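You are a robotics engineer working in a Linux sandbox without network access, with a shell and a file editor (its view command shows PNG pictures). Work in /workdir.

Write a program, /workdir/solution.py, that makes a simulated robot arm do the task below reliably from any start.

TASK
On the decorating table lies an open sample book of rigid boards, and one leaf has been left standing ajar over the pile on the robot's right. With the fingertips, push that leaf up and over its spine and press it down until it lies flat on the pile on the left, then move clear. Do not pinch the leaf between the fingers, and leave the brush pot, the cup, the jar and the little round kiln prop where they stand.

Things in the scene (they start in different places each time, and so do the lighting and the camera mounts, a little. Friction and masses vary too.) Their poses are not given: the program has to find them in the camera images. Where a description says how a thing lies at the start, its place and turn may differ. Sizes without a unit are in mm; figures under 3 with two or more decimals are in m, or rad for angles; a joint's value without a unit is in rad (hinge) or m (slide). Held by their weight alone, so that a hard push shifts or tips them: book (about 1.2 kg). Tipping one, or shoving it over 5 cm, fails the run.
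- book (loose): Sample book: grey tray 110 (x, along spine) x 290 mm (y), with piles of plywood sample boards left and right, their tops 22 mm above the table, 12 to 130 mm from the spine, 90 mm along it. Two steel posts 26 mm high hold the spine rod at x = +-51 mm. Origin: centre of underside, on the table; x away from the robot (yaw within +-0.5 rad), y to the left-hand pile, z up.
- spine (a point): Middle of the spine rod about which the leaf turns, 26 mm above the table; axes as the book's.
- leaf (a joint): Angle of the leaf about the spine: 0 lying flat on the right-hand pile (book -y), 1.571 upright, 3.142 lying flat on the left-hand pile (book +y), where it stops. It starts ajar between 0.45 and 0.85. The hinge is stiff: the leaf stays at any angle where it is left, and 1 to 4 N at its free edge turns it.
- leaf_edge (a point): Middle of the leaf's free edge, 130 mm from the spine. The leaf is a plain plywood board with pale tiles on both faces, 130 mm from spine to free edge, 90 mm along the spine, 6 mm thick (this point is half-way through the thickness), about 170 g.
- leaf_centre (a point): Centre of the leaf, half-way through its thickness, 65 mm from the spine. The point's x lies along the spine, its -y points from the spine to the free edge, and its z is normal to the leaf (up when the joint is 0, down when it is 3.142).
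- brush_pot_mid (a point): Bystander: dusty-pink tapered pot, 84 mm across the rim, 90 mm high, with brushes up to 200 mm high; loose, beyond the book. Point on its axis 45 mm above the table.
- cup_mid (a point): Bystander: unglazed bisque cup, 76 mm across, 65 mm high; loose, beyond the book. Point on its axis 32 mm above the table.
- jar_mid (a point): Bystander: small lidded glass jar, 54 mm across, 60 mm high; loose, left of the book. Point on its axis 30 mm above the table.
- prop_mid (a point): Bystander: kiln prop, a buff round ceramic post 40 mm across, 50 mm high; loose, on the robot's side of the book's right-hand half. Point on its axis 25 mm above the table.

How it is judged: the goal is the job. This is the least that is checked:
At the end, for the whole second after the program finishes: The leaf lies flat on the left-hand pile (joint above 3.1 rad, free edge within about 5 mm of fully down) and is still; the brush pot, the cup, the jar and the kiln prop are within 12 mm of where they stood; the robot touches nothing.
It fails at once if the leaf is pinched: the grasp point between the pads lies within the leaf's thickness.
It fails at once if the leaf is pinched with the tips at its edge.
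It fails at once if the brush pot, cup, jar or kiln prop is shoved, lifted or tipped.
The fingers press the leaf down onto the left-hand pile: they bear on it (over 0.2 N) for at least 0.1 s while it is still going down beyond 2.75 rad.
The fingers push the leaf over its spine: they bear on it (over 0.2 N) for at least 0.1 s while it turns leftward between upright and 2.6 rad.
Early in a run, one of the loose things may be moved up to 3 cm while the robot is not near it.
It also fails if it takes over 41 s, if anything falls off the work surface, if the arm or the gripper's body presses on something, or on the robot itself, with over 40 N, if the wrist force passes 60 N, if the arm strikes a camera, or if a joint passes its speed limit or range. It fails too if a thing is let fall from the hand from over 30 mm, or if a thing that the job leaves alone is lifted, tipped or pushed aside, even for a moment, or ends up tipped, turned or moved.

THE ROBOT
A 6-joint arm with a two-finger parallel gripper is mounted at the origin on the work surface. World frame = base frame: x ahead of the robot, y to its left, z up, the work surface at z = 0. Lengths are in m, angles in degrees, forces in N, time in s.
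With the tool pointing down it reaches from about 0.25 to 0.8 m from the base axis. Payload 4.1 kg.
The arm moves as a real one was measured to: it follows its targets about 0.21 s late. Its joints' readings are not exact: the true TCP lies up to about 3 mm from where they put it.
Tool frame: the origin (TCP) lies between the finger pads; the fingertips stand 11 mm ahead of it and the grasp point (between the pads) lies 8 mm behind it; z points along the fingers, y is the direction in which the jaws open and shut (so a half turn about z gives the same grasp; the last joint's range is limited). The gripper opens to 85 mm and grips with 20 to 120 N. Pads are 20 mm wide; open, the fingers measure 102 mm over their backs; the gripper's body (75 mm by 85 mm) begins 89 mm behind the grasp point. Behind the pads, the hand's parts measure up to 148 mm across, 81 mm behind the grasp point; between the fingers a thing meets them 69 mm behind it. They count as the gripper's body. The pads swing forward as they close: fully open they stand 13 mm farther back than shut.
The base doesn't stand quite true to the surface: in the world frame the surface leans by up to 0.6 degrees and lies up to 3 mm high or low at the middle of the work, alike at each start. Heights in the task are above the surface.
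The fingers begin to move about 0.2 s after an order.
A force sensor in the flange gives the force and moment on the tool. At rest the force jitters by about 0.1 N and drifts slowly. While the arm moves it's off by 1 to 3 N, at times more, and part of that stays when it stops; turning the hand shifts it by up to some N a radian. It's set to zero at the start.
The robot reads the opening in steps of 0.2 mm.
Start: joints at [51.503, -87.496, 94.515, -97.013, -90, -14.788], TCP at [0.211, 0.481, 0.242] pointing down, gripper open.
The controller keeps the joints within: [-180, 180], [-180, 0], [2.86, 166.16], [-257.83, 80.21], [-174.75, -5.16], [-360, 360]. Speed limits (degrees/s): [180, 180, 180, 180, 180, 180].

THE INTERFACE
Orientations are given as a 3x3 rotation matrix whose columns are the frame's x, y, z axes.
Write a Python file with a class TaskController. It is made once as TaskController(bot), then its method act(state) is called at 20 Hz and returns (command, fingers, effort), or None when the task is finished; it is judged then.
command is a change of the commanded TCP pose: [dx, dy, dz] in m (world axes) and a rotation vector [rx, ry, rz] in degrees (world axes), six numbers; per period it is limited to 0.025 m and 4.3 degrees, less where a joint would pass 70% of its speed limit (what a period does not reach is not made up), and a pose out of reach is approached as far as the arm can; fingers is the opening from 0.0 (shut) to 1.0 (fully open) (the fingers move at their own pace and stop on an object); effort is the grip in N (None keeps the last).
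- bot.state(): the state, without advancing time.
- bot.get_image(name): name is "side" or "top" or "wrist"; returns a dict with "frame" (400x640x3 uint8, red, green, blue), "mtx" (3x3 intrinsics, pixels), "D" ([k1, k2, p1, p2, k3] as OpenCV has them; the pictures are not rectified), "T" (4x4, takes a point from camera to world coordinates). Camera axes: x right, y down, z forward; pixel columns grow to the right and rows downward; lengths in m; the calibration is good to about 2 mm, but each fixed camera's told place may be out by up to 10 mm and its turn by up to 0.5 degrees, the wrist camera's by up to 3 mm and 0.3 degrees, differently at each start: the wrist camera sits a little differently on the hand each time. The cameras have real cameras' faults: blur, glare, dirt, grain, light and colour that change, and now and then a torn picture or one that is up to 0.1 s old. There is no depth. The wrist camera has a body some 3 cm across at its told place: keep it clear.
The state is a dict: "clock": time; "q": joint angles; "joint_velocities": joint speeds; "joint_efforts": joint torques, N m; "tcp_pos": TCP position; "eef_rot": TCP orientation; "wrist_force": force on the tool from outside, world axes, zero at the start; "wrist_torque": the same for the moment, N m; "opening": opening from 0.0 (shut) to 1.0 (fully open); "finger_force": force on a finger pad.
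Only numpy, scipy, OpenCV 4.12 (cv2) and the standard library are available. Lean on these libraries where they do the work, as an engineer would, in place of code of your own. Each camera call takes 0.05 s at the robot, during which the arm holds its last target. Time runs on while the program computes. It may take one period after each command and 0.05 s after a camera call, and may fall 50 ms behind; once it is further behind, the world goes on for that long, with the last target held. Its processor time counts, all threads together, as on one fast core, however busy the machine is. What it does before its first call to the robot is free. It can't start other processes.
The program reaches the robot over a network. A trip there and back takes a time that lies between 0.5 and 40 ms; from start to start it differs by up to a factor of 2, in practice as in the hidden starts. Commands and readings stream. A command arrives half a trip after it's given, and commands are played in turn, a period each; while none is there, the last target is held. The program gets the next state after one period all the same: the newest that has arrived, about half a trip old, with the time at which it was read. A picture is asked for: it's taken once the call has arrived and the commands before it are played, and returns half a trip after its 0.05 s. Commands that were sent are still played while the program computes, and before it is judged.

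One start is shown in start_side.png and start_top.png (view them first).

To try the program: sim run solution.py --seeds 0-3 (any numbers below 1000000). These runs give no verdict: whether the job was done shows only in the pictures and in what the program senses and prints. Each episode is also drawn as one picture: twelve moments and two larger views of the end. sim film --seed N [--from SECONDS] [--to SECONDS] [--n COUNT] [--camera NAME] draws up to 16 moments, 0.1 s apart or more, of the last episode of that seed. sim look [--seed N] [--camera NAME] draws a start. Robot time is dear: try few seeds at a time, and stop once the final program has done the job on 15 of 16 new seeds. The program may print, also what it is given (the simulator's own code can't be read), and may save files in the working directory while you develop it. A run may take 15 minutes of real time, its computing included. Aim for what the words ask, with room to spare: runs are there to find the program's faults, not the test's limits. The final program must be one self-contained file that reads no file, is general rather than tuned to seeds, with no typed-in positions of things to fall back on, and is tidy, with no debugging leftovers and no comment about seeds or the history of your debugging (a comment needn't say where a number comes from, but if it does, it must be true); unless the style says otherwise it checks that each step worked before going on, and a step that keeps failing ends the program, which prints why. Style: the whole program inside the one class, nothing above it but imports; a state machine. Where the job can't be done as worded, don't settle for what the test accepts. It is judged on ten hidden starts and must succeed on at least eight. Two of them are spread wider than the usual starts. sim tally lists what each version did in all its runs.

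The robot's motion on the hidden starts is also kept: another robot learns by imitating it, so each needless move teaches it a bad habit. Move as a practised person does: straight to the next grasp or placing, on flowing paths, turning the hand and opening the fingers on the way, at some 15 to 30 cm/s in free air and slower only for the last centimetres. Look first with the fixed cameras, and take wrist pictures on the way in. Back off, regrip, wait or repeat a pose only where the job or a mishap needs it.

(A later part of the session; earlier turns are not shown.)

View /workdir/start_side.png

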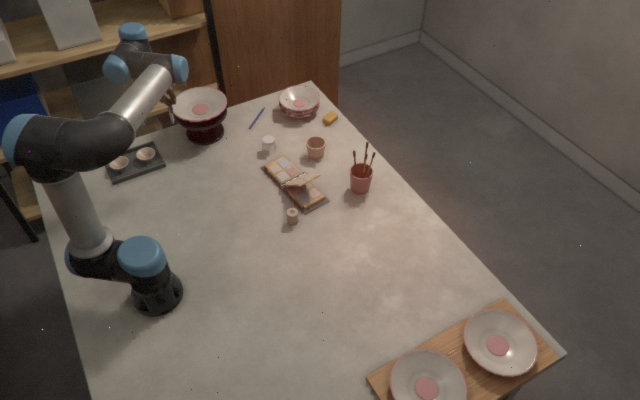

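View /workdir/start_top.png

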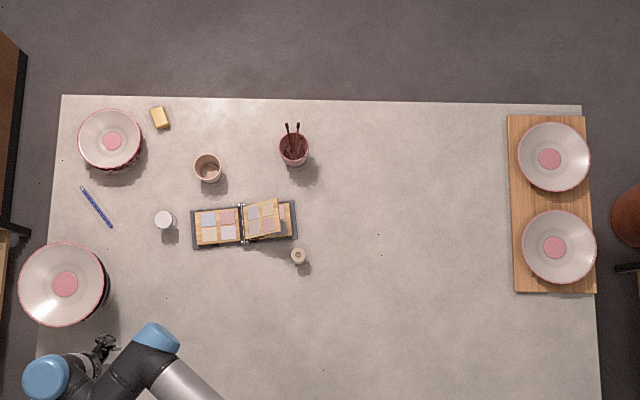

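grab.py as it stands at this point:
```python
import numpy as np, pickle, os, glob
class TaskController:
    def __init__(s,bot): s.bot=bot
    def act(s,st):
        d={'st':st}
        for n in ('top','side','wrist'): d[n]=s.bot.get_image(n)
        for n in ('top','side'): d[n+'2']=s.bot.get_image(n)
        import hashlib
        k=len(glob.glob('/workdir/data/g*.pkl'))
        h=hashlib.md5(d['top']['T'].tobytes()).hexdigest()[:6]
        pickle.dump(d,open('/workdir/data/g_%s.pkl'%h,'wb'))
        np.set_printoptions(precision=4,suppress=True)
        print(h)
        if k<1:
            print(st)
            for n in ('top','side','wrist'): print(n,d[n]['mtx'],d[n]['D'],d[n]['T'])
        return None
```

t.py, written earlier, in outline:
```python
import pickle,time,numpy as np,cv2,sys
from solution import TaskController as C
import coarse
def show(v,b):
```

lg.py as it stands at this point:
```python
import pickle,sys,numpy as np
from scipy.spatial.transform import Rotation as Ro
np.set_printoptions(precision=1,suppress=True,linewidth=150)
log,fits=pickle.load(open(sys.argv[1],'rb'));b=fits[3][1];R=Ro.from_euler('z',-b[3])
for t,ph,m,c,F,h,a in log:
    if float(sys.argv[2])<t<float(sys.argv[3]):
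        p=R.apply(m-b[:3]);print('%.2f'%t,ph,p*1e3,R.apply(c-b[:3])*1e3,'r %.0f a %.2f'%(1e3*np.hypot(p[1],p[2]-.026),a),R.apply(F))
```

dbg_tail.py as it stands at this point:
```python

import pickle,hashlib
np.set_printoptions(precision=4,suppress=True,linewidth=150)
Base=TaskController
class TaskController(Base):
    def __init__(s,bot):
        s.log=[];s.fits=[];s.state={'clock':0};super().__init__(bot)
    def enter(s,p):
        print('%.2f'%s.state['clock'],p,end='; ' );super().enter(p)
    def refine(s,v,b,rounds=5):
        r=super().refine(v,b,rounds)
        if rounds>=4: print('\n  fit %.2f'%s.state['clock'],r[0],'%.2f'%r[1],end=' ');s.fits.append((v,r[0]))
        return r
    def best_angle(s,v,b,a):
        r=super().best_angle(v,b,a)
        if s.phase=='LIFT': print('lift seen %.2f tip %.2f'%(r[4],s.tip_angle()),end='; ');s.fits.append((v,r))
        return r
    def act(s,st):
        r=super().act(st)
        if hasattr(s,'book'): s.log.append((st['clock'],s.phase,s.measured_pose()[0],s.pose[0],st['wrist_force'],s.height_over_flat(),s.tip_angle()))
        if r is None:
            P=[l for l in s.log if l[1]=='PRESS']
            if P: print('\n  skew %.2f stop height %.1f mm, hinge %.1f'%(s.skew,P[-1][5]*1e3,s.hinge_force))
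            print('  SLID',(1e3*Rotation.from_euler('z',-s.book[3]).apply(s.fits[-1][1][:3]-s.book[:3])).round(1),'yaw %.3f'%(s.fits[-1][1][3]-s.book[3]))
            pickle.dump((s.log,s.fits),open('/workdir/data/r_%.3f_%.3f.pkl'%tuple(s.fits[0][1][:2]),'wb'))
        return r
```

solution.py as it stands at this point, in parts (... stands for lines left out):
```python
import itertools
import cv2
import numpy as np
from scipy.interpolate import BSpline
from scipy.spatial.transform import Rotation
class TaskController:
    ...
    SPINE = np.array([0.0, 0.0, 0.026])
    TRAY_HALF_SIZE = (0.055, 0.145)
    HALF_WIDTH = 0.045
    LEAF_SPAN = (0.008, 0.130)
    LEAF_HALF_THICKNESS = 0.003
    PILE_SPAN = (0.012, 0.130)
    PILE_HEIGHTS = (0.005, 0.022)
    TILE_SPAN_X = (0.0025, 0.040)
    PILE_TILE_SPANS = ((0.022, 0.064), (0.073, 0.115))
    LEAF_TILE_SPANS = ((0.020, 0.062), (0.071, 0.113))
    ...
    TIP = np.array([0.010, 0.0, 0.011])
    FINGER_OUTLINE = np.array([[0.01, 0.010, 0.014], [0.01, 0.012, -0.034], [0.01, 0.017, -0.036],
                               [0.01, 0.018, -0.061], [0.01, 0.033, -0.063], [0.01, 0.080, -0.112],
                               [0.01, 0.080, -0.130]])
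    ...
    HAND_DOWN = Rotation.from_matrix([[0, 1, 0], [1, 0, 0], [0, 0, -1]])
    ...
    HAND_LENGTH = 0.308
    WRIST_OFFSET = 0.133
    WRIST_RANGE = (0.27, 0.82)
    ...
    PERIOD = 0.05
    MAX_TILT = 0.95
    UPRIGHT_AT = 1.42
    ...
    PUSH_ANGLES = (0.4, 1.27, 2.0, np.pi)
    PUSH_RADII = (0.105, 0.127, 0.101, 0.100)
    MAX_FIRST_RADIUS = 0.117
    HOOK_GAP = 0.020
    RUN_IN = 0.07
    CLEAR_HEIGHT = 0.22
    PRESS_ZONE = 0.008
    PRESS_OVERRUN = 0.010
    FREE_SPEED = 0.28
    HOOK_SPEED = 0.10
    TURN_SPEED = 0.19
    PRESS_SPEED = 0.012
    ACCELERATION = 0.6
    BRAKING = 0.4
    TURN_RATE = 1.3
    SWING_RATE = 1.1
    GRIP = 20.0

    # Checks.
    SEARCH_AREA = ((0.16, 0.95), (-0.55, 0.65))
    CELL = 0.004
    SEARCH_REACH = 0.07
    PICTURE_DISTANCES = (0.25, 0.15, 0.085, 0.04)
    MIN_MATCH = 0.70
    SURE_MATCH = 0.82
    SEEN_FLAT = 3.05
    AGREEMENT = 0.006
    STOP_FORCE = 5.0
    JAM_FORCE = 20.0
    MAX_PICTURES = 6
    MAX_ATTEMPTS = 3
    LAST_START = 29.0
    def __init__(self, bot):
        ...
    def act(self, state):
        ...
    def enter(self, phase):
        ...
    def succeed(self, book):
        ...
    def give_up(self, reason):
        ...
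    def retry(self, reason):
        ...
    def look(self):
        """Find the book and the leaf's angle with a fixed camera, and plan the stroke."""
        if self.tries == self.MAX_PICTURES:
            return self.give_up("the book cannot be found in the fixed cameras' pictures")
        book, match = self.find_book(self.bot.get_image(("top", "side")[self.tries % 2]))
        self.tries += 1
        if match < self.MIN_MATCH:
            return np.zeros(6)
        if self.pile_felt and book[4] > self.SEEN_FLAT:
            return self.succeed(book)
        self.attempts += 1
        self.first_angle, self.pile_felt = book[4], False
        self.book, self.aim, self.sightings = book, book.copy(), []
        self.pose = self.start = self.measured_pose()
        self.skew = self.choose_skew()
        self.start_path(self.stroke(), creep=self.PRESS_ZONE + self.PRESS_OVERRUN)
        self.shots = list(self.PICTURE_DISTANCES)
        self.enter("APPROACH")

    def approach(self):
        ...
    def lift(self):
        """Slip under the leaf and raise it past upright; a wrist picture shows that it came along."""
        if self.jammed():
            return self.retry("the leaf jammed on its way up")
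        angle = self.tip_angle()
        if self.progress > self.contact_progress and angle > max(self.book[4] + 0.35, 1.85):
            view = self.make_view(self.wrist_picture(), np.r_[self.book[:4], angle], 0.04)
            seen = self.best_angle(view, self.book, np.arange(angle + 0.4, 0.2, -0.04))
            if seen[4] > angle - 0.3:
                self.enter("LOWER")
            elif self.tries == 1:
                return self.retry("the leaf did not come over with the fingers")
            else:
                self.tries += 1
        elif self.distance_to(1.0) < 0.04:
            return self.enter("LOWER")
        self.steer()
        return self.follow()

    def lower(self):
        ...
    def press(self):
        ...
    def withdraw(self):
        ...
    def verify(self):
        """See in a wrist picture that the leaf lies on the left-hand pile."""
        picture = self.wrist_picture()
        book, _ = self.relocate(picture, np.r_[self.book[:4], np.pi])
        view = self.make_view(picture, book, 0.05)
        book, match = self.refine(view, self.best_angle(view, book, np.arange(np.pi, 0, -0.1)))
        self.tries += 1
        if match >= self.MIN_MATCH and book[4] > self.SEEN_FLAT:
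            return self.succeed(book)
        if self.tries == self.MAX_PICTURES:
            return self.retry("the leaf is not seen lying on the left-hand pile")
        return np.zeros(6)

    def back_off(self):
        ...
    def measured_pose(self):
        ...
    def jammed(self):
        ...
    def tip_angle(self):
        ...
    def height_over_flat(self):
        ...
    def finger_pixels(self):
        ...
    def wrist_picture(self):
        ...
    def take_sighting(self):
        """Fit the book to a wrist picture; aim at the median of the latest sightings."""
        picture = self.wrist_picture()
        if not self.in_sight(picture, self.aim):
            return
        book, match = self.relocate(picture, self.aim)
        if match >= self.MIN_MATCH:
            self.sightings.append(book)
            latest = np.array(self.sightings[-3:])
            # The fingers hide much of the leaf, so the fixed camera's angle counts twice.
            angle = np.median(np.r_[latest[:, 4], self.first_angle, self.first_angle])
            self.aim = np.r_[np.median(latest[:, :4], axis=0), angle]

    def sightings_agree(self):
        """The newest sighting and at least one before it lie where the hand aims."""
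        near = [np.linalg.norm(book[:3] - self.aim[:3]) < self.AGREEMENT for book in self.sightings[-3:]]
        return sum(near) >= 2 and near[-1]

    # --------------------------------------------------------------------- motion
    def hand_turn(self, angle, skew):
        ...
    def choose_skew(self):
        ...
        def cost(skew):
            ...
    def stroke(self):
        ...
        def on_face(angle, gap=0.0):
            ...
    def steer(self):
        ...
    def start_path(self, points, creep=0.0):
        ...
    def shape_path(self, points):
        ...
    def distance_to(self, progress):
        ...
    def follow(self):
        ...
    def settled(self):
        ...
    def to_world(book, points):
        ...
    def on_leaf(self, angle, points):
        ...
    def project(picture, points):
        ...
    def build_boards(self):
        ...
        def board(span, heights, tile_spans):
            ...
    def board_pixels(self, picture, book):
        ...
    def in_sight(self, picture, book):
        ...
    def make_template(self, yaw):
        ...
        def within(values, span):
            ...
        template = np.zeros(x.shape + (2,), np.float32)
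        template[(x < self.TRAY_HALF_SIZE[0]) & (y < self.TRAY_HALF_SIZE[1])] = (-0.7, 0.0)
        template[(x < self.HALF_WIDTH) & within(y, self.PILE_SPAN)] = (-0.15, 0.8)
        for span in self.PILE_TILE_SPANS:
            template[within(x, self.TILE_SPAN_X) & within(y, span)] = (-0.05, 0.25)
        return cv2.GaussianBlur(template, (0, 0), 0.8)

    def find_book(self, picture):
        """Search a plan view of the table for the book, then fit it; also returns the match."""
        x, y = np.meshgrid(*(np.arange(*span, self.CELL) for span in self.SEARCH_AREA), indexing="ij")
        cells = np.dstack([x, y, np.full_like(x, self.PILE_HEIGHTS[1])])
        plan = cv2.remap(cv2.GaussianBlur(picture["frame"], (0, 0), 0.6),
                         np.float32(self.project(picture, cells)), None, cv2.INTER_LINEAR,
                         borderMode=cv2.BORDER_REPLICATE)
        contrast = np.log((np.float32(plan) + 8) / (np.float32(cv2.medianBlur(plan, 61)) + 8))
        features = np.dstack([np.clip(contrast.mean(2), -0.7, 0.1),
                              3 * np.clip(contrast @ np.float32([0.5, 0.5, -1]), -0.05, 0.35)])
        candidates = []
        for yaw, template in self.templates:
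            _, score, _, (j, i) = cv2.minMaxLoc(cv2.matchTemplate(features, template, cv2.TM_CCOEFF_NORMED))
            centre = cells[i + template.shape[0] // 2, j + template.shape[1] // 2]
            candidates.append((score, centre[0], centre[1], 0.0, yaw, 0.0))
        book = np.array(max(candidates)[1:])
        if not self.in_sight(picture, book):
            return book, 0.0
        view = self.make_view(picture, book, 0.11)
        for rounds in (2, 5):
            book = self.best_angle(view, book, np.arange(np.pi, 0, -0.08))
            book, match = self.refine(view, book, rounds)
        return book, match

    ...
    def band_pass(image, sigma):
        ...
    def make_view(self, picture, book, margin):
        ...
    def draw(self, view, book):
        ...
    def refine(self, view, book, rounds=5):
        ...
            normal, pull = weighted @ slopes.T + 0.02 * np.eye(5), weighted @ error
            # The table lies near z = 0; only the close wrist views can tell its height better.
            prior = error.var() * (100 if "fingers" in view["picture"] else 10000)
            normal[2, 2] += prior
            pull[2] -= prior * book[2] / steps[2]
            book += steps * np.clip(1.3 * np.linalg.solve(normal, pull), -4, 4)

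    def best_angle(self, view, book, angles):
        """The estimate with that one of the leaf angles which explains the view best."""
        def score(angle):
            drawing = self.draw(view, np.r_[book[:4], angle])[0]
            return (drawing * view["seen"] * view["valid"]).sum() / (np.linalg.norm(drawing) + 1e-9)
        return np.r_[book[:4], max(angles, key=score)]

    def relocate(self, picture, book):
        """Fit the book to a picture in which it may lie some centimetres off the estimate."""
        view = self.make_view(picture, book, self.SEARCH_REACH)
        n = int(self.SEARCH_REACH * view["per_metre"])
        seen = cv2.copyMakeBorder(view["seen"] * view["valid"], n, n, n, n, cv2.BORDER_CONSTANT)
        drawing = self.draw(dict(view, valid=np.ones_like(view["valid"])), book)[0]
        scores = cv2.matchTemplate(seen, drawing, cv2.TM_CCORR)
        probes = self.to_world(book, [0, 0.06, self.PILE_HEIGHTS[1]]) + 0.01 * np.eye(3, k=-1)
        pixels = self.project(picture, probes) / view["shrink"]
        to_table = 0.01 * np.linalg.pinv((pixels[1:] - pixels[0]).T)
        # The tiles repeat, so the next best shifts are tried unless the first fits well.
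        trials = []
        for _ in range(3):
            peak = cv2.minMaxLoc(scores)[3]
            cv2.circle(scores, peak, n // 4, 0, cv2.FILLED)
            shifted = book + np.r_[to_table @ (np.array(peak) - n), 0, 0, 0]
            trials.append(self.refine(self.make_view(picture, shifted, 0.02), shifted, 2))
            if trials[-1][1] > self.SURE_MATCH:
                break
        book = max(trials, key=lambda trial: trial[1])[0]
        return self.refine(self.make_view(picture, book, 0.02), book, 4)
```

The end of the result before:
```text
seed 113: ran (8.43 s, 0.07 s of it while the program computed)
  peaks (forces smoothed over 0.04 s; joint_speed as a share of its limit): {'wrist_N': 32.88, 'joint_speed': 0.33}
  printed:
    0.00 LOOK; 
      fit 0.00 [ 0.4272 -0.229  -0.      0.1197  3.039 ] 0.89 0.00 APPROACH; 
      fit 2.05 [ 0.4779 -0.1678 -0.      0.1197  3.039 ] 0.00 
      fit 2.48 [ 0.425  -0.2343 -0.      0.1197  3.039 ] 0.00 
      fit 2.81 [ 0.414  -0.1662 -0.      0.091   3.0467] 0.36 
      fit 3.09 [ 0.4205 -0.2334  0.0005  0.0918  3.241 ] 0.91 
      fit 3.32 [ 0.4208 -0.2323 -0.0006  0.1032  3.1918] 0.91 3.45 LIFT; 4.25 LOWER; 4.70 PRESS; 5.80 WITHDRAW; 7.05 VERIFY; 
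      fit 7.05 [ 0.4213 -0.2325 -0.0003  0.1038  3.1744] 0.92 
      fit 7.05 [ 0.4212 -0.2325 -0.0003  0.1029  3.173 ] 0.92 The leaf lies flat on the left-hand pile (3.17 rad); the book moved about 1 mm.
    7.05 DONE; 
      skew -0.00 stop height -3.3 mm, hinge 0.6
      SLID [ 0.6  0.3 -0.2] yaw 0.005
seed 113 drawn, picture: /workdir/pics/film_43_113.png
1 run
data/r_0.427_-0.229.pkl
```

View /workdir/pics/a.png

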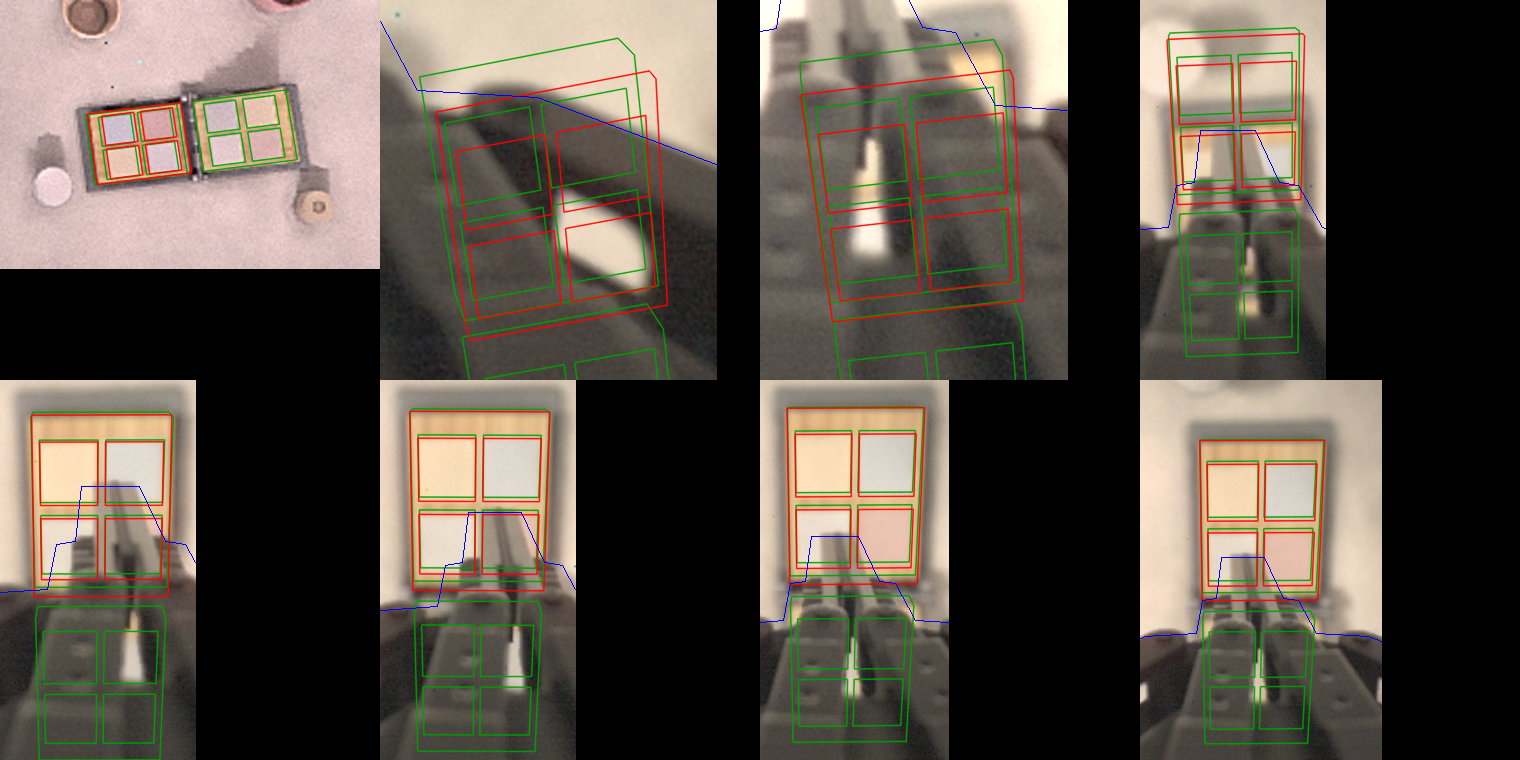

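```bash
cd /workdir; python3 - <<'E'
s=open('solution.py').read()
def rep(a,b):
    global s
    assert s.count(a)==1,a
    s=s.replace(a,b)
rep('''with a fixed camera, and plan''','''with the fixed cameras, and plan''')
rep('''        book, match = self.find_book(self.bot.get_image(("top", "side")[self.tries % 2]))
''','''        names = ("side", "top") if self.tries % 2 else ("top", "side")
        angles = self.ANY_ANGLES if self.attempts else self.START_ANGLES
        book, match = self.survey(*(self.bot.get_image(name) for name in names), angles)
''')
rep("    SEARCH_REACH = 0.07\n","    SEARCH_REACH = 0.07\n    START_ANGLES = np.arange(0.3, 1.05, 0.03)\n    ANY_ANGLES = np.arange(np.pi, 0.2, -0.06)\n")
rep('''    def find_book(self, picture):
''','''    def survey(self, picture, second, angles):
        """The book in one fixed camera's picture, with the leaf's angle judged from both.

        From above alone, a leaf standing ajar can look just like the flat pile beneath it.
        """
        book, match = self.find_book(picture, angles)
        if match < self.MIN_MATCH:
            return book, match
        fits = [(picture, book)]
        other, other_match = self.relocate(second, book)
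        if other_match >= self.ROUGH_MATCH:
            fits.append((second, other))
        scores = sum(self.angle_scores(self.make_view(seen, fit, 0.11), fit, angles) for seen, fit in fits)
        return np.r_[book[:4], angles[np.argmax(scores)]], match

    def find_book(self, picture, angles):
''')
rep("book = self.best_angle(view, book, np.arange(np.pi, 0, -0.08))","book = self.best_angle(view, book, angles[::2])")
rep("    MIN_MATCH = 0.70\n","    ROUGH_MATCH = 0.50\n    MIN_MATCH = 0.70\n")
rep(s[s.index("    def best_angle(self"):s.index("    def relocate(self")],'''    def angle_scores(self, view, book, angles):
        """How well each of the leaf angles explains the view."""
        seen = view["seen"] * view["valid"]
        drawings = (self.draw(view, np.r_[book[:4], angle])[0] for angle in angles)
        scores = [(drawing * seen).sum() / (np.linalg.norm(drawing) + 1e-9) for drawing in drawings]
        return np.array(scores) / (np.max(np.abs(scores)) + 1e-9)

    def best_angle(self, view, book, angles):
        return np.r_[book[:4], angles[np.argmax(self.angle_scores(view, book, angles))]]

''')
rep(s[s.index('        """See in a wrist picture that the leaf lies'):s.index('            return self.succeed(book)\n        if self.tries == self.MAX_PICTURES:\n            return self.retry("the leaf is not seen')],
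'''        """The wrist camera must show a flat board on the left, the side camera no leaf standing."""
        book, match = self.see_leaf(self.wrist_picture())
        afar, afar_match = self.see_leaf(self.bot.get_image("side"))
        standing = afar_match >= self.MIN_MATCH and afar[4] < self.SEEN_FLAT - 0.2
        self.tries += 1
        if match >= self.MIN_MATCH and book[4] > self.SEEN_FLAT and not standing:
''')
rep('''    def sightings_agree(self):''','''    def see_leaf(self, picture):
        """Fit the book with its leaf turned, then let the leaf take whichever angle fits best."""
        book, _ = self.relocate(picture, np.r_[self.book[:4], np.pi])
        view = self.make_view(picture, book, 0.11)
        return self.refine(view, self.best_angle(view, book, self.ANY_ANGLES))

    def sightings_agree(self):''')
rep("so the fixed camera's angle counts twice","so the fixed cameras' angle counts twice")
open('solution.py','w').write(s)
E
sim run grab.py --seeds 113-113 | tail -3; sim run grab.py --seeds 114-115 | tail -1; ls data/g_*
cat > t2.py <<'E'
import pickle,glob,numpy as np,time
from solution import TaskController as C
np.set_printoptions(precision=3,suppress=True,linewidth=170)
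c=C(None)
for f in sorted(glob.glob('data/[gs]*.pkl')):
    d=pickle.load(open(f,'rb'));t=time.time();b,m=c.survey(d['top'],d['side'],c.START_ANGLES);t=time.time()-t
    b2,_=c.survey(d['top2'],d['side2'],c.ANY_ANGLES);b3,m3=c.survey(d['side'],d['top'],c.START_ANGLES);c.book=b;v,vm=c.see_leaf(d['side'])
    print(f[5:],b,'%.2f %.2fs | any %.2f | side-first %.2f (%.2f) | verify-on-unturned %.2f (%.2f)'%(m,t,b2[4],b3[4],m3,v[4],vm))
E
python3 t2.py
```

```text
     [-0.0009  0.2339 -0.9723  0.4189]
     [ 0.      0.      0.      1.    ]]
1 run
2 run
data/g_622b88.pkl
data/g_67766b.pkl
data/g_bf4259.pkl
g_622b88.pkl [ 0.427 -0.233 -0.     0.108  0.6  ] 0.94 0.33s | any 3.14 | side-first 0.60 (0.91) | verify-on-unturned 0.61 (0.91)
g_67766b.pkl [ 0.655 -0.078 -0.     0.326  0.42 ] 0.82 0.34s | any 0.44 | side-first 0.42 (0.82) | verify-on-unturned 0.41 (0.83)
g_bf4259.pkl [ 0.492 -0.21   0.     0.205  0.69 ] 0.88 0.31s | any 0.68 | side-first 0.69 (0.81) | verify-on-unturned 0.68 (0.81)
s0.pkl [ 0.59  -0.119  0.    -0.491  0.75 ] 0.92 0.31s | any 0.74 | side-first 0.75 (0.91) | verify-on-unturned 0.76 (0.91)
s1.pkl [ 0.645  0.252 -0.     0.449  0.54 ] 0.93 0.30s | any 0.56 | side-first 0.54 (0.91) | verify-on-unturned 0.55 (0.91)
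s2.pkl [ 0.48   0.023 -0.    -0.408  0.66 ] 0.90 0.31s | any 0.68 | side-first 0.66 (0.92) | verify-on-unturned 0.67 (0.92)
s3.pkl [ 0.586 -0.095  0.     0.087  0.48 ] 0.84 0.27s | any 0.44 | side-first 0.53 (0.17) | verify-on-unturned 0.47 (0.86)
s4.pkl [ 0.584  0.003 -0.    -0.43   0.69 ] 0.92 0.31s | any 0.68 | side-first 0.69 (0.89) | verify-on-unturned 0.68 (0.89)
s5.pkl [ 0.62   0.211  0.    -0.221  0.45 ] 0.93 0.32s | any 0.44 | side-first 0.45 (0.93) | verify-on-unturned 0.45 (0.93)
s6.pkl [ 0.606 -0.059  0.    -0.122  0.84 ] 0.89 0.32s | any 0.86 | side-first 0.84 (0.92) | verify-on-unturned 0.84 (0.92)
s7.pkl [ 0.657  0.188  0.    -0.269  0.54 ] 0.91 0.30s | any 0.56 | side-first 0.54 (0.84) | verify-on-unturned 0.54 (0.84)
```

```bash
cd /workdir; python3 - <<'E'
s=open('solution.py').read()
def rep(a,b):
    global s
    assert s.count(a)==1,a
    s=s.replace(a,b)
rep(s[s.index("        fits = [(picture, book)]"):s.index("    def find_book(self")],'''        other, other_match = self.fit_leaf(second, book, angles)
        if other_match < self.MIN_MATCH:
            return book, match
        if abs(book[4] - other[4]) < 0.15:
            return np.r_[book[:4], (book[4] + other[4]) / 2], match
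        # The cameras disagree: each tries the other's angle, and the better pair of fits wins.
        rival, rival_match = self.refine(self.make_view(picture, book, 0.11), np.r_[book[:4], other[4]])
        _, return_match = self.refine(self.make_view(second, other, 0.11), np.r_[other[:4], book[4]])
        return (rival, rival_match) if rival_match + other_match > match + return_match else (book, match)

    def fit_leaf(self, picture, book, angles):
        """Find the book near an estimate, and let the leaf take whichever angle fits best."""
        book, _ = self.relocate(picture, book)
        view = self.make_view(picture, book, 0.11)
        return self.refine(view, self.best_angle(view, book, angles))

''')
rep(s[s.index("    def see_leaf(self"):s.index("    def sightings_agree(self")],"")
rep('''        book, match = self.see_leaf(self.wrist_picture())
        afar, afar_match = self.see_leaf(self.bot.get_image("side"))
''','''        turned = np.r_[self.book[:4], np.pi]
        book, match = self.fit_leaf(self.wrist_picture(), turned, self.ANY_ANGLES)
        afar, afar_match = self.fit_leaf(self.bot.get_image("side"), turned, self.ANY_ANGLES)
''')
rep(s[s.index("    def angle_scores(self"):s.index("    def relocate(self")],'''    def best_angle(self, view, book, angles):
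        """The estimate with that one of the leaf angles which explains the view best."""
        def score(angle):
            drawing = self.draw(view, np.r_[book[:4], angle])[0]
            return (drawing * view["seen"] * view["valid"]).sum() / (np.linalg.norm(drawing) + 1e-9)
        return np.r_[book[:4], max(angles, key=score)]

''')
rep("    ROUGH_MATCH = 0.50\n","");rep("angles[::2]","angles");rep("np.arange(0.3, 1.05, 0.03)","np.arange(0.3, 1.05, 0.06)")
open('solution.py','w').write(s)
E
sed -i 's/c.see_leaf(d\[.side.\])/c.fit_leaf(d["side"],np.r_[b[:4],np.pi],c.ANY_ANGLES)/' t2.py; python3 t2.py
cat solution.py dbg_tail.py | sed 's/if rounds>=4:/if rounds>=5 or s.phase=="APPROACH" and rounds==4:/' > dbg.py; sim run dbg.py --seeds 113-113
```

```text
g_622b88.pkl [ 0.427 -0.233 -0.     0.108  0.595] 0.94 0.33s | any 0.58 | side-first 0.60 (0.91) | verify-on-unturned 0.61 (0.91)
g_67766b.pkl [ 0.655 -0.078 -0.     0.326  0.402] 0.82 0.32s | any 0.41 | side-first 0.41 (0.82) | verify-on-unturned 0.41 (0.83)
g_bf4259.pkl [ 0.492 -0.21   0.     0.205  0.672] 0.88 0.31s | any 0.67 | side-first 0.67 (0.81) | verify-on-unturned 0.68 (0.81)
s0.pkl [ 0.59  -0.119  0.    -0.491  0.762] 0.92 0.32s | any 0.76 | side-first 0.76 (0.91) | verify-on-unturned 0.76 (0.91)
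s1.pkl [ 0.645  0.252 -0.     0.449  0.549] 0.93 0.29s | any 0.55 | side-first 0.55 (0.91) | verify-on-unturned 0.55 (0.91)
s2.pkl [ 0.48   0.023 -0.    -0.408  0.662] 0.90 0.33s | any 0.66 | side-first 0.66 (0.92) | verify-on-unturned 0.67 (0.92)
s3.pkl [ 0.586 -0.095  0.     0.087  0.464] 0.84 0.28s | any 0.46 | side-first 0.53 (0.17) | verify-on-unturned 0.47 (0.86)
s4.pkl [ 0.584  0.003 -0.    -0.43   0.689] 0.92 0.53s | any 0.69 | side-first 0.69 (0.89) | verify-on-unturned 0.68 (0.89)
s5.pkl [ 0.62   0.211  0.    -0.221  0.454] 0.93 0.33s | any 0.45 | side-first 0.45 (0.93) | verify-on-unturned 0.45 (0.93)
s6.pkl [ 0.606 -0.059  0.    -0.122  0.841] 0.89 0.32s | any 0.83 | side-first 0.84 (0.92) | verify-on-unturned 0.84 (0.92)
s7.pkl [ 0.657  0.188  0.    -0.269  0.55 ] 0.91 0.32s | any 0.55 | side-first 0.55 (0.84) | verify-on-unturned 0.54 (0.84)
seed 113: ran (10.68 s, 0.19 s of it while the program computed)
  peaks (forces smoothed over 0.04 s; joint_speed as a share of its limit): {'wrist_N': 31.07, 'joint_speed': 0.42}
  printed:
    0.00 LOOK; 
      fit 0.00 [ 0.4273 -0.2331 -0.      0.1086  0.5823] 0.94 
      fit 0.00 [ 0.4153 -0.236  -0.      0.1125  0.6096] 0.92 0.00 APPROACH; 
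      fit 3.10 [ 0.4184 -0.1784  0.0001  0.1376  0.5959] 0.46 
      fit 3.58 [ 0.4221 -0.2336  0.0018  0.1044  0.5959] 0.92 
      fit 3.91 [ 0.4217 -0.234   0.0029  0.1053  0.6431] 0.91 
      fit 4.18 [ 0.4215 -0.2333  0.002   0.1051  0.6174] 0.88 4.42 LIFT; lift seen 0.27 tip 1.87; lift seen 2.18 tip 2.10; 6.49 LOWER; 7.28 PRESS; 7.92 WITHDRAW; 9.18 VERIFY; 
      fit 9.18 [ 0.4223 -0.2327  0.0033  0.1165  3.1316] 0.92 
      fit 9.18 [ 0.4154 -0.2351  0.      0.1097  3.1509] 0.92 The leaf lies flat on the left-hand pile (3.13 rad); the book moved about 1 mm.
    9.18 DONE; 
      skew -0.00 stop height 1.7 mm, hinge 1.6
      SLID [-6.6 -0.8 -2.1] yaw 0.005
seed 113 drawn, picture: /workdir/pics/film_47_113.png
1 run
```

```bash
cd /workdir; python3 - <<'E'
import glob,os,pickle,numpy as np,cv2
import t
f=max(glob.glob('data/r_*'),key=os.path.getmtime);log,fits=pickle.load(open(f,'rb'))
L=[(v,b) for v,b in fits[6:8]]
t.sheet([t.show(v,b) for v,b in L]+[cv2.resize(v['picture']['frame'][...,::-1],(380,380)) for v,b in L],4)
for v,b in L:
    print(t.c.relocate(v['picture'],np.r_[b[:4],1.95]))
E
python3 lg.py $(ls -t data/r_* | head -1) 7.7 8.3
```

View /workdir/pics/a.png

```text
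(array([ 0.4213, -0.2336,  0.0034,  0.1134,  1.9813]), np.float32(0.8899028))
(array([ 0.4211, -0.2339,  0.0022,  0.1127,  1.9577]), np.float32(0.6127371))
7.72 PRESS [-0.3 99.2 32.9] [-0.4 99.6 29.5] r 99 a 3.08 [-1.7 -0.4  1.6]
7.78 PRESS [-0.3 99.3 32.3] [-0.4 99.6 28.9] r 99 a 3.08 [-1.3 -0.2  1.6]
7.83 PRESS [-0.3 99.3 31.7] [-0.4 99.6 28.3] r 99 a 3.09 [-1.2  0.1  1.8]
7.88 PRESS [-0.3 99.4 31.1] [-0.4 99.6 27.7] r 99 a 3.09 [-2.   0.2  1.9]
7.92 WITHDRAW [-0.2 99.3 30.6] [-0.2 99.3 33.1] r 99 a 3.10 [-6.2  4.6 19.6]
7.97 WITHDRAW [ 0.  99.2 30.5] [-0.2 99.3 36.1] r 99 a 3.10 [-7.8  6.9 29.3]
8.03 WITHDRAW [ 0.3 99.  30.4] [-0.2 99.3 40.6] r 99 a 3.10 [-8.3  7.8 32.6]
8.07 WITHDRAW [ 0.2 99.1 30.8] [-0.3 99.2 46.6] r 99 a 3.10 [-2.8  2.2  9.1]
8.12 WITHDRAW [-0.2 99.4 31.6] [-0.5 99.  54.1] r 100 a 3.09 [-1.3  1.6  0.1]
8.18 WITHDRAW [-0.3 99.4 33.6] [-0.9 98.6 63.1] r 100 a 3.07 [-1.7  1.2 -0.8]
8.22 WITHDRAW [-0.3 99.4 36.8] [-1.7 97.9 73.6] r 100 a 3.04 [-1.1  0.4 -0.8]
8.28 WITHDRAW [-0.4 99.3 41.2] [-3.  96.6 85.4] r 100 a 2.99 [-1.1  0.3 -1.1]
```

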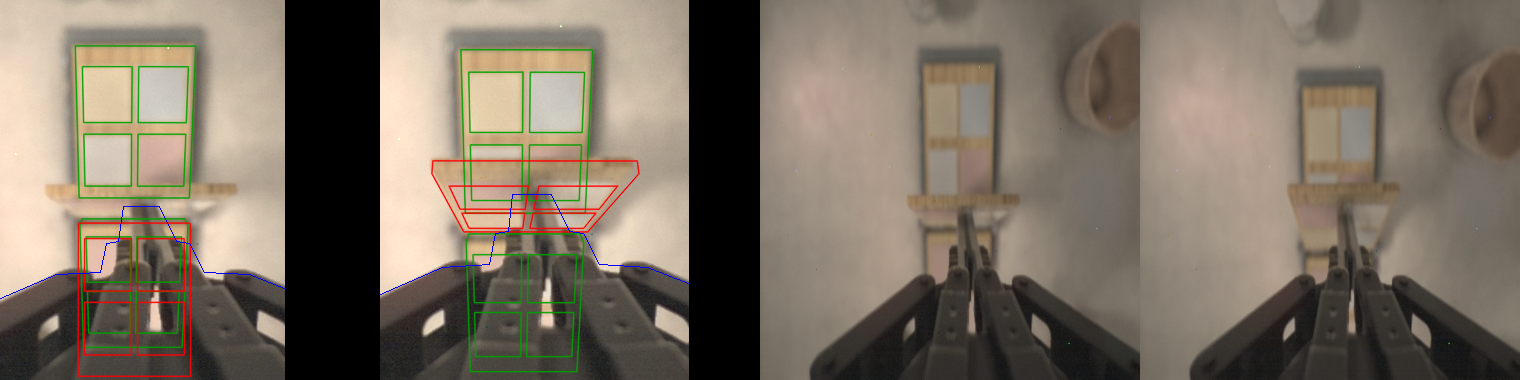

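```bash
cd /workdir; python3 - <<'E'
s=open('solution.py').read()
s=s.replace("max(self.book[4] + 0.35, 1.85)","max(self.book[4] + 0.35, self.FACE_SHOWS_AT)").replace("    SEEN_FLAT =","    FACE_SHOWS_AT = 2.07\n    SEEN_FLAT =")
open('solution.py','w').write(s)
E
cat solution.py dbg_tail.py | sed 's/if rounds>=4:/if rounds>=5:/' > dbg.py; sim run dbg.py --seeds 114-115 | grep -v drawn
python3 - <<'E'
import glob,os,pickle,numpy as np
from solution import TaskController as C
c=C(None)
for f in sorted(glob.glob('data/r_*'),key=os.path.getmtime)[-3:]:
  for v,b in pickle.load(open(f,'rb'))[1]:
    if 1.9<b[4]<2.7:
      sc=lambda a:(lambda d:(d*v['seen']*v['valid']).sum()/np.linalg.norm(d))(c.draw(v,np.r_[b[:4],a])[0])
      print(f,b[4].round(2),sc(b[4]),max(sc(a) for a in np.arange(.2,b[4]-.4,.04)))
E
```

```text
seed 114: ran (10.37 s, 0.21 s of it while the program computed)
  peaks (forces smoothed over 0.04 s; joint_speed as a share of its limit): {'wrist_N': 22.4, 'joint_speed': 0.4}
  printed:
    0.00 LOOK; 
      fit 0.00 [ 0.4918 -0.2104  0.      0.2036  0.6651] 0.88 
      fit 0.00 [ 0.5037 -0.1891  0.      0.1969  0.6797] 0.81 0.00 APPROACH; 4.33 LIFT; lift seen 2.23 tip 2.15; 6.38 LOWER; 7.06 PRESS; 7.61 WITHDRAW; 8.86 VERIFY; 
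      fit 8.86 [ 0.5028 -0.1916  0.0037  0.2116  3.1558] 0.94 
      fit 8.86 [ 0.5036 -0.1861  0.      0.1871  3.1428] 0.89 The leaf lies flat on the left-hand pile (3.16 rad); the book moved about 3 mm.
    8.86 DONE; 
      skew -0.00 stop height 3.2 mm, hinge 0.7
      SLID [ 2.9  7.8 -0.6] yaw -0.018
seed 115: ran (10.37 s, 0.17 s of it while the program computed)
  peaks (forces smoothed over 0.04 s; joint_speed as a share of its limit): {'wrist_N': 15.82, 'joint_speed': 0.34}
  printed:
    0.00 LOOK; 
      fit 0.00 [ 0.6547 -0.0776 -0.      0.3258  0.4056] 0.83 
      fit 0.00 [ 0.6631 -0.0812  0.      0.3198  0.4148] 0.82 0.00 APPROACH; 4.21 LIFT; lift seen 2.28 tip 2.16; 6.46 LOWER; 7.12 PRESS; 7.62 WITHDRAW; 8.88 VERIFY; 
      fit 8.88 [ 0.6572 -0.069   0.003   0.3235  3.1445] 0.88 
      fit 8.88 [ 0.664  -0.0784 -0.      0.3129  3.1549] 0.89 The leaf lies flat on the left-hand pile (3.14 rad); the book moved about 1 mm.
    8.88 DONE; 
      skew 0.40 stop height 3.5 mm, hinge 1.3
      SLID [  2.7 -10.5  -0.4] yaw -0.012
2 run
data/r_0.427_-0.233.pkl 2.18 2.6298592 2.0991127
data/r_0.655_-0.078.pkl 2.28 2.5400155 1.7215803
data/r_0.492_-0.210.pkl 2.23 2.2418153 1.6926985
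```

```bash
cd /workdir; sim run solution.py --seeds 200-215 | grep -v -e drawn -e printed | sed 's/peaks (.*)://' | paste - - - | cut -c1-230; python3 - <<'E'
import cv2,glob,numpy as np
for name,rg in(('a',range(200,208)),('b',range(208,216))):
    ims=[]
    for s in rg:
        im=cv2.imread(sorted(glob.glob(f'pics/film_*_{s}.png'))[-1])
        a=im[0:225,0:300];b=im[450:675,900:1200];z=lambda x:cv2.resize(x[60:190,80:230],(346,300),interpolation=cv2.INTER_CUBIC)
        ims.append(np.hstack([z(a),z(b),cv2.resize(im[675:,100:600],(333,300))]))
    cv2.imwrite(f'pics/{name}.png',np.vstack([np.hstack(ims[k:k+2]) for k in range(0,8,2)]))
E
```

View /workdir/pics/a.png

View /workdir/pics/b.png

```text
seed 200: ran (14.8 s, 0.36 s of it while the program computed)	   {'wrist_N': 22.95, 'joint_speed': 0.38}	    VERIFY failed: the leaf is not seen lying on the left-hand pile.
    The leaf lies flat on the left-hand pile (3.09 rad); the book moved about 16 mm.	seed 201: ran (9.67 s, 0.12 s of it while the program computed)	   {'wrist_N': 22.48, 'joint_speed': 0.37}
    The leaf lies flat on the left-hand pile (3.12 rad); the book moved about 2 mm.	seed 202: ran (9.95 s, 0.12 s of it while the program computed)	   {'wrist_N': 20.74, 'joint_speed': 0.4}
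    The leaf lies flat on the left-hand pile (3.15 rad); the book moved about 0 mm.	seed 203: ran (9.92 s, 0.12 s of it while the program computed)	   {'wrist_N': 25.33, 'joint_speed': 0.39}
    The leaf lies flat on the left-hand pile (3.15 rad); the book moved about 1 mm.	seed 204: ran (13.68 s, 0.29 s of it while the program computed)	   {'wrist_N': 19.13, 'joint_speed': 0.41}
    VERIFY failed: the leaf is not seen lying on the left-hand pile.	    The leaf lies flat on the left-hand pile (3.14 rad); the book moved about 12 mm.	seed 205: ran (9.92 s, 0.12 s of it while the program computed)
   {'wrist_N': 15.26, 'joint_speed': 0.39}	    The leaf lies flat on the left-hand pile (3.13 rad); the book moved about 4 mm.	seed 206: ran (9.46 s, 0.12 s of it while the program computed)
   {'wrist_N': 15.23, 'joint_speed': 0.35}	    The leaf lies flat on the left-hand pile (3.11 rad); the book moved about 3 mm.	seed 207: ran (9.65 s, 0.11 s of it while the program computed)
   {'wrist_N': 22.14, 'joint_speed': 0.38}	    The leaf lies flat on the left-hand pile (3.10 rad); the book moved about 2 mm.	seed 208: ran (9.25 s, 0.12 s of it while the program computed)
   {'wrist_N': 14.43, 'joint_speed': 0.37}	    The leaf lies flat on the left-hand pile (3.09 rad); the book moved about 2 mm.	seed 209: ran (14.55 s, 0.32 s of it while the program computed)
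   {'wrist_N': 16.88, 'joint_speed': 0.41}	    VERIFY failed: the leaf is not seen lying on the left-hand pile.	    The leaf lies flat on the left-hand pile (3.16 rad); the book moved about 16 mm.
seed 210: ran (9.36 s, 0.11 s of it while the program computed)	   {'wrist_N': 18.34, 'joint_speed': 0.44}	    The leaf lies flat on the left-hand pile (3.15 rad); the book moved about 2 mm.
seed 211: ran (10.32 s, 0.12 s of it while the program computed)	   {'wrist_N': 23.77, 'joint_speed': 0.4}	    The leaf lies flat on the left-hand pile (3.17 rad); the book moved about 1 mm.
seed 212: ran (10.5 s, 0.12 s of it while the program computed)	   {'wrist_N': 26.4, 'joint_speed': 0.44}	    The leaf lies flat on the left-hand pile (3.14 rad); the book moved about 5 mm.
seed 213: ran (9.93 s, 0.11 s of it while the program computed)	   {'wrist_N': 17.25, 'joint_speed': 0.37}	    The leaf lies flat on the left-hand pile (3.12 rad); the book moved about 2 mm.
seed 214: ran (10.26 s, 0.11 s of it while the program computed)	   {'wrist_N': 22.54, 'joint_speed': 0.4}	    The leaf lies flat on the left-hand pile (3.08 rad); the book moved about 2 mm.
seed 215: ran (10.62 s, 0.17 s of it while the program computed)	   {'wrist_N': 20.31, 'joint_speed': 0.38}	    The leaf lies flat on the left-hand pile (3.14 rad); the book moved about 7 mm.
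16 run
```

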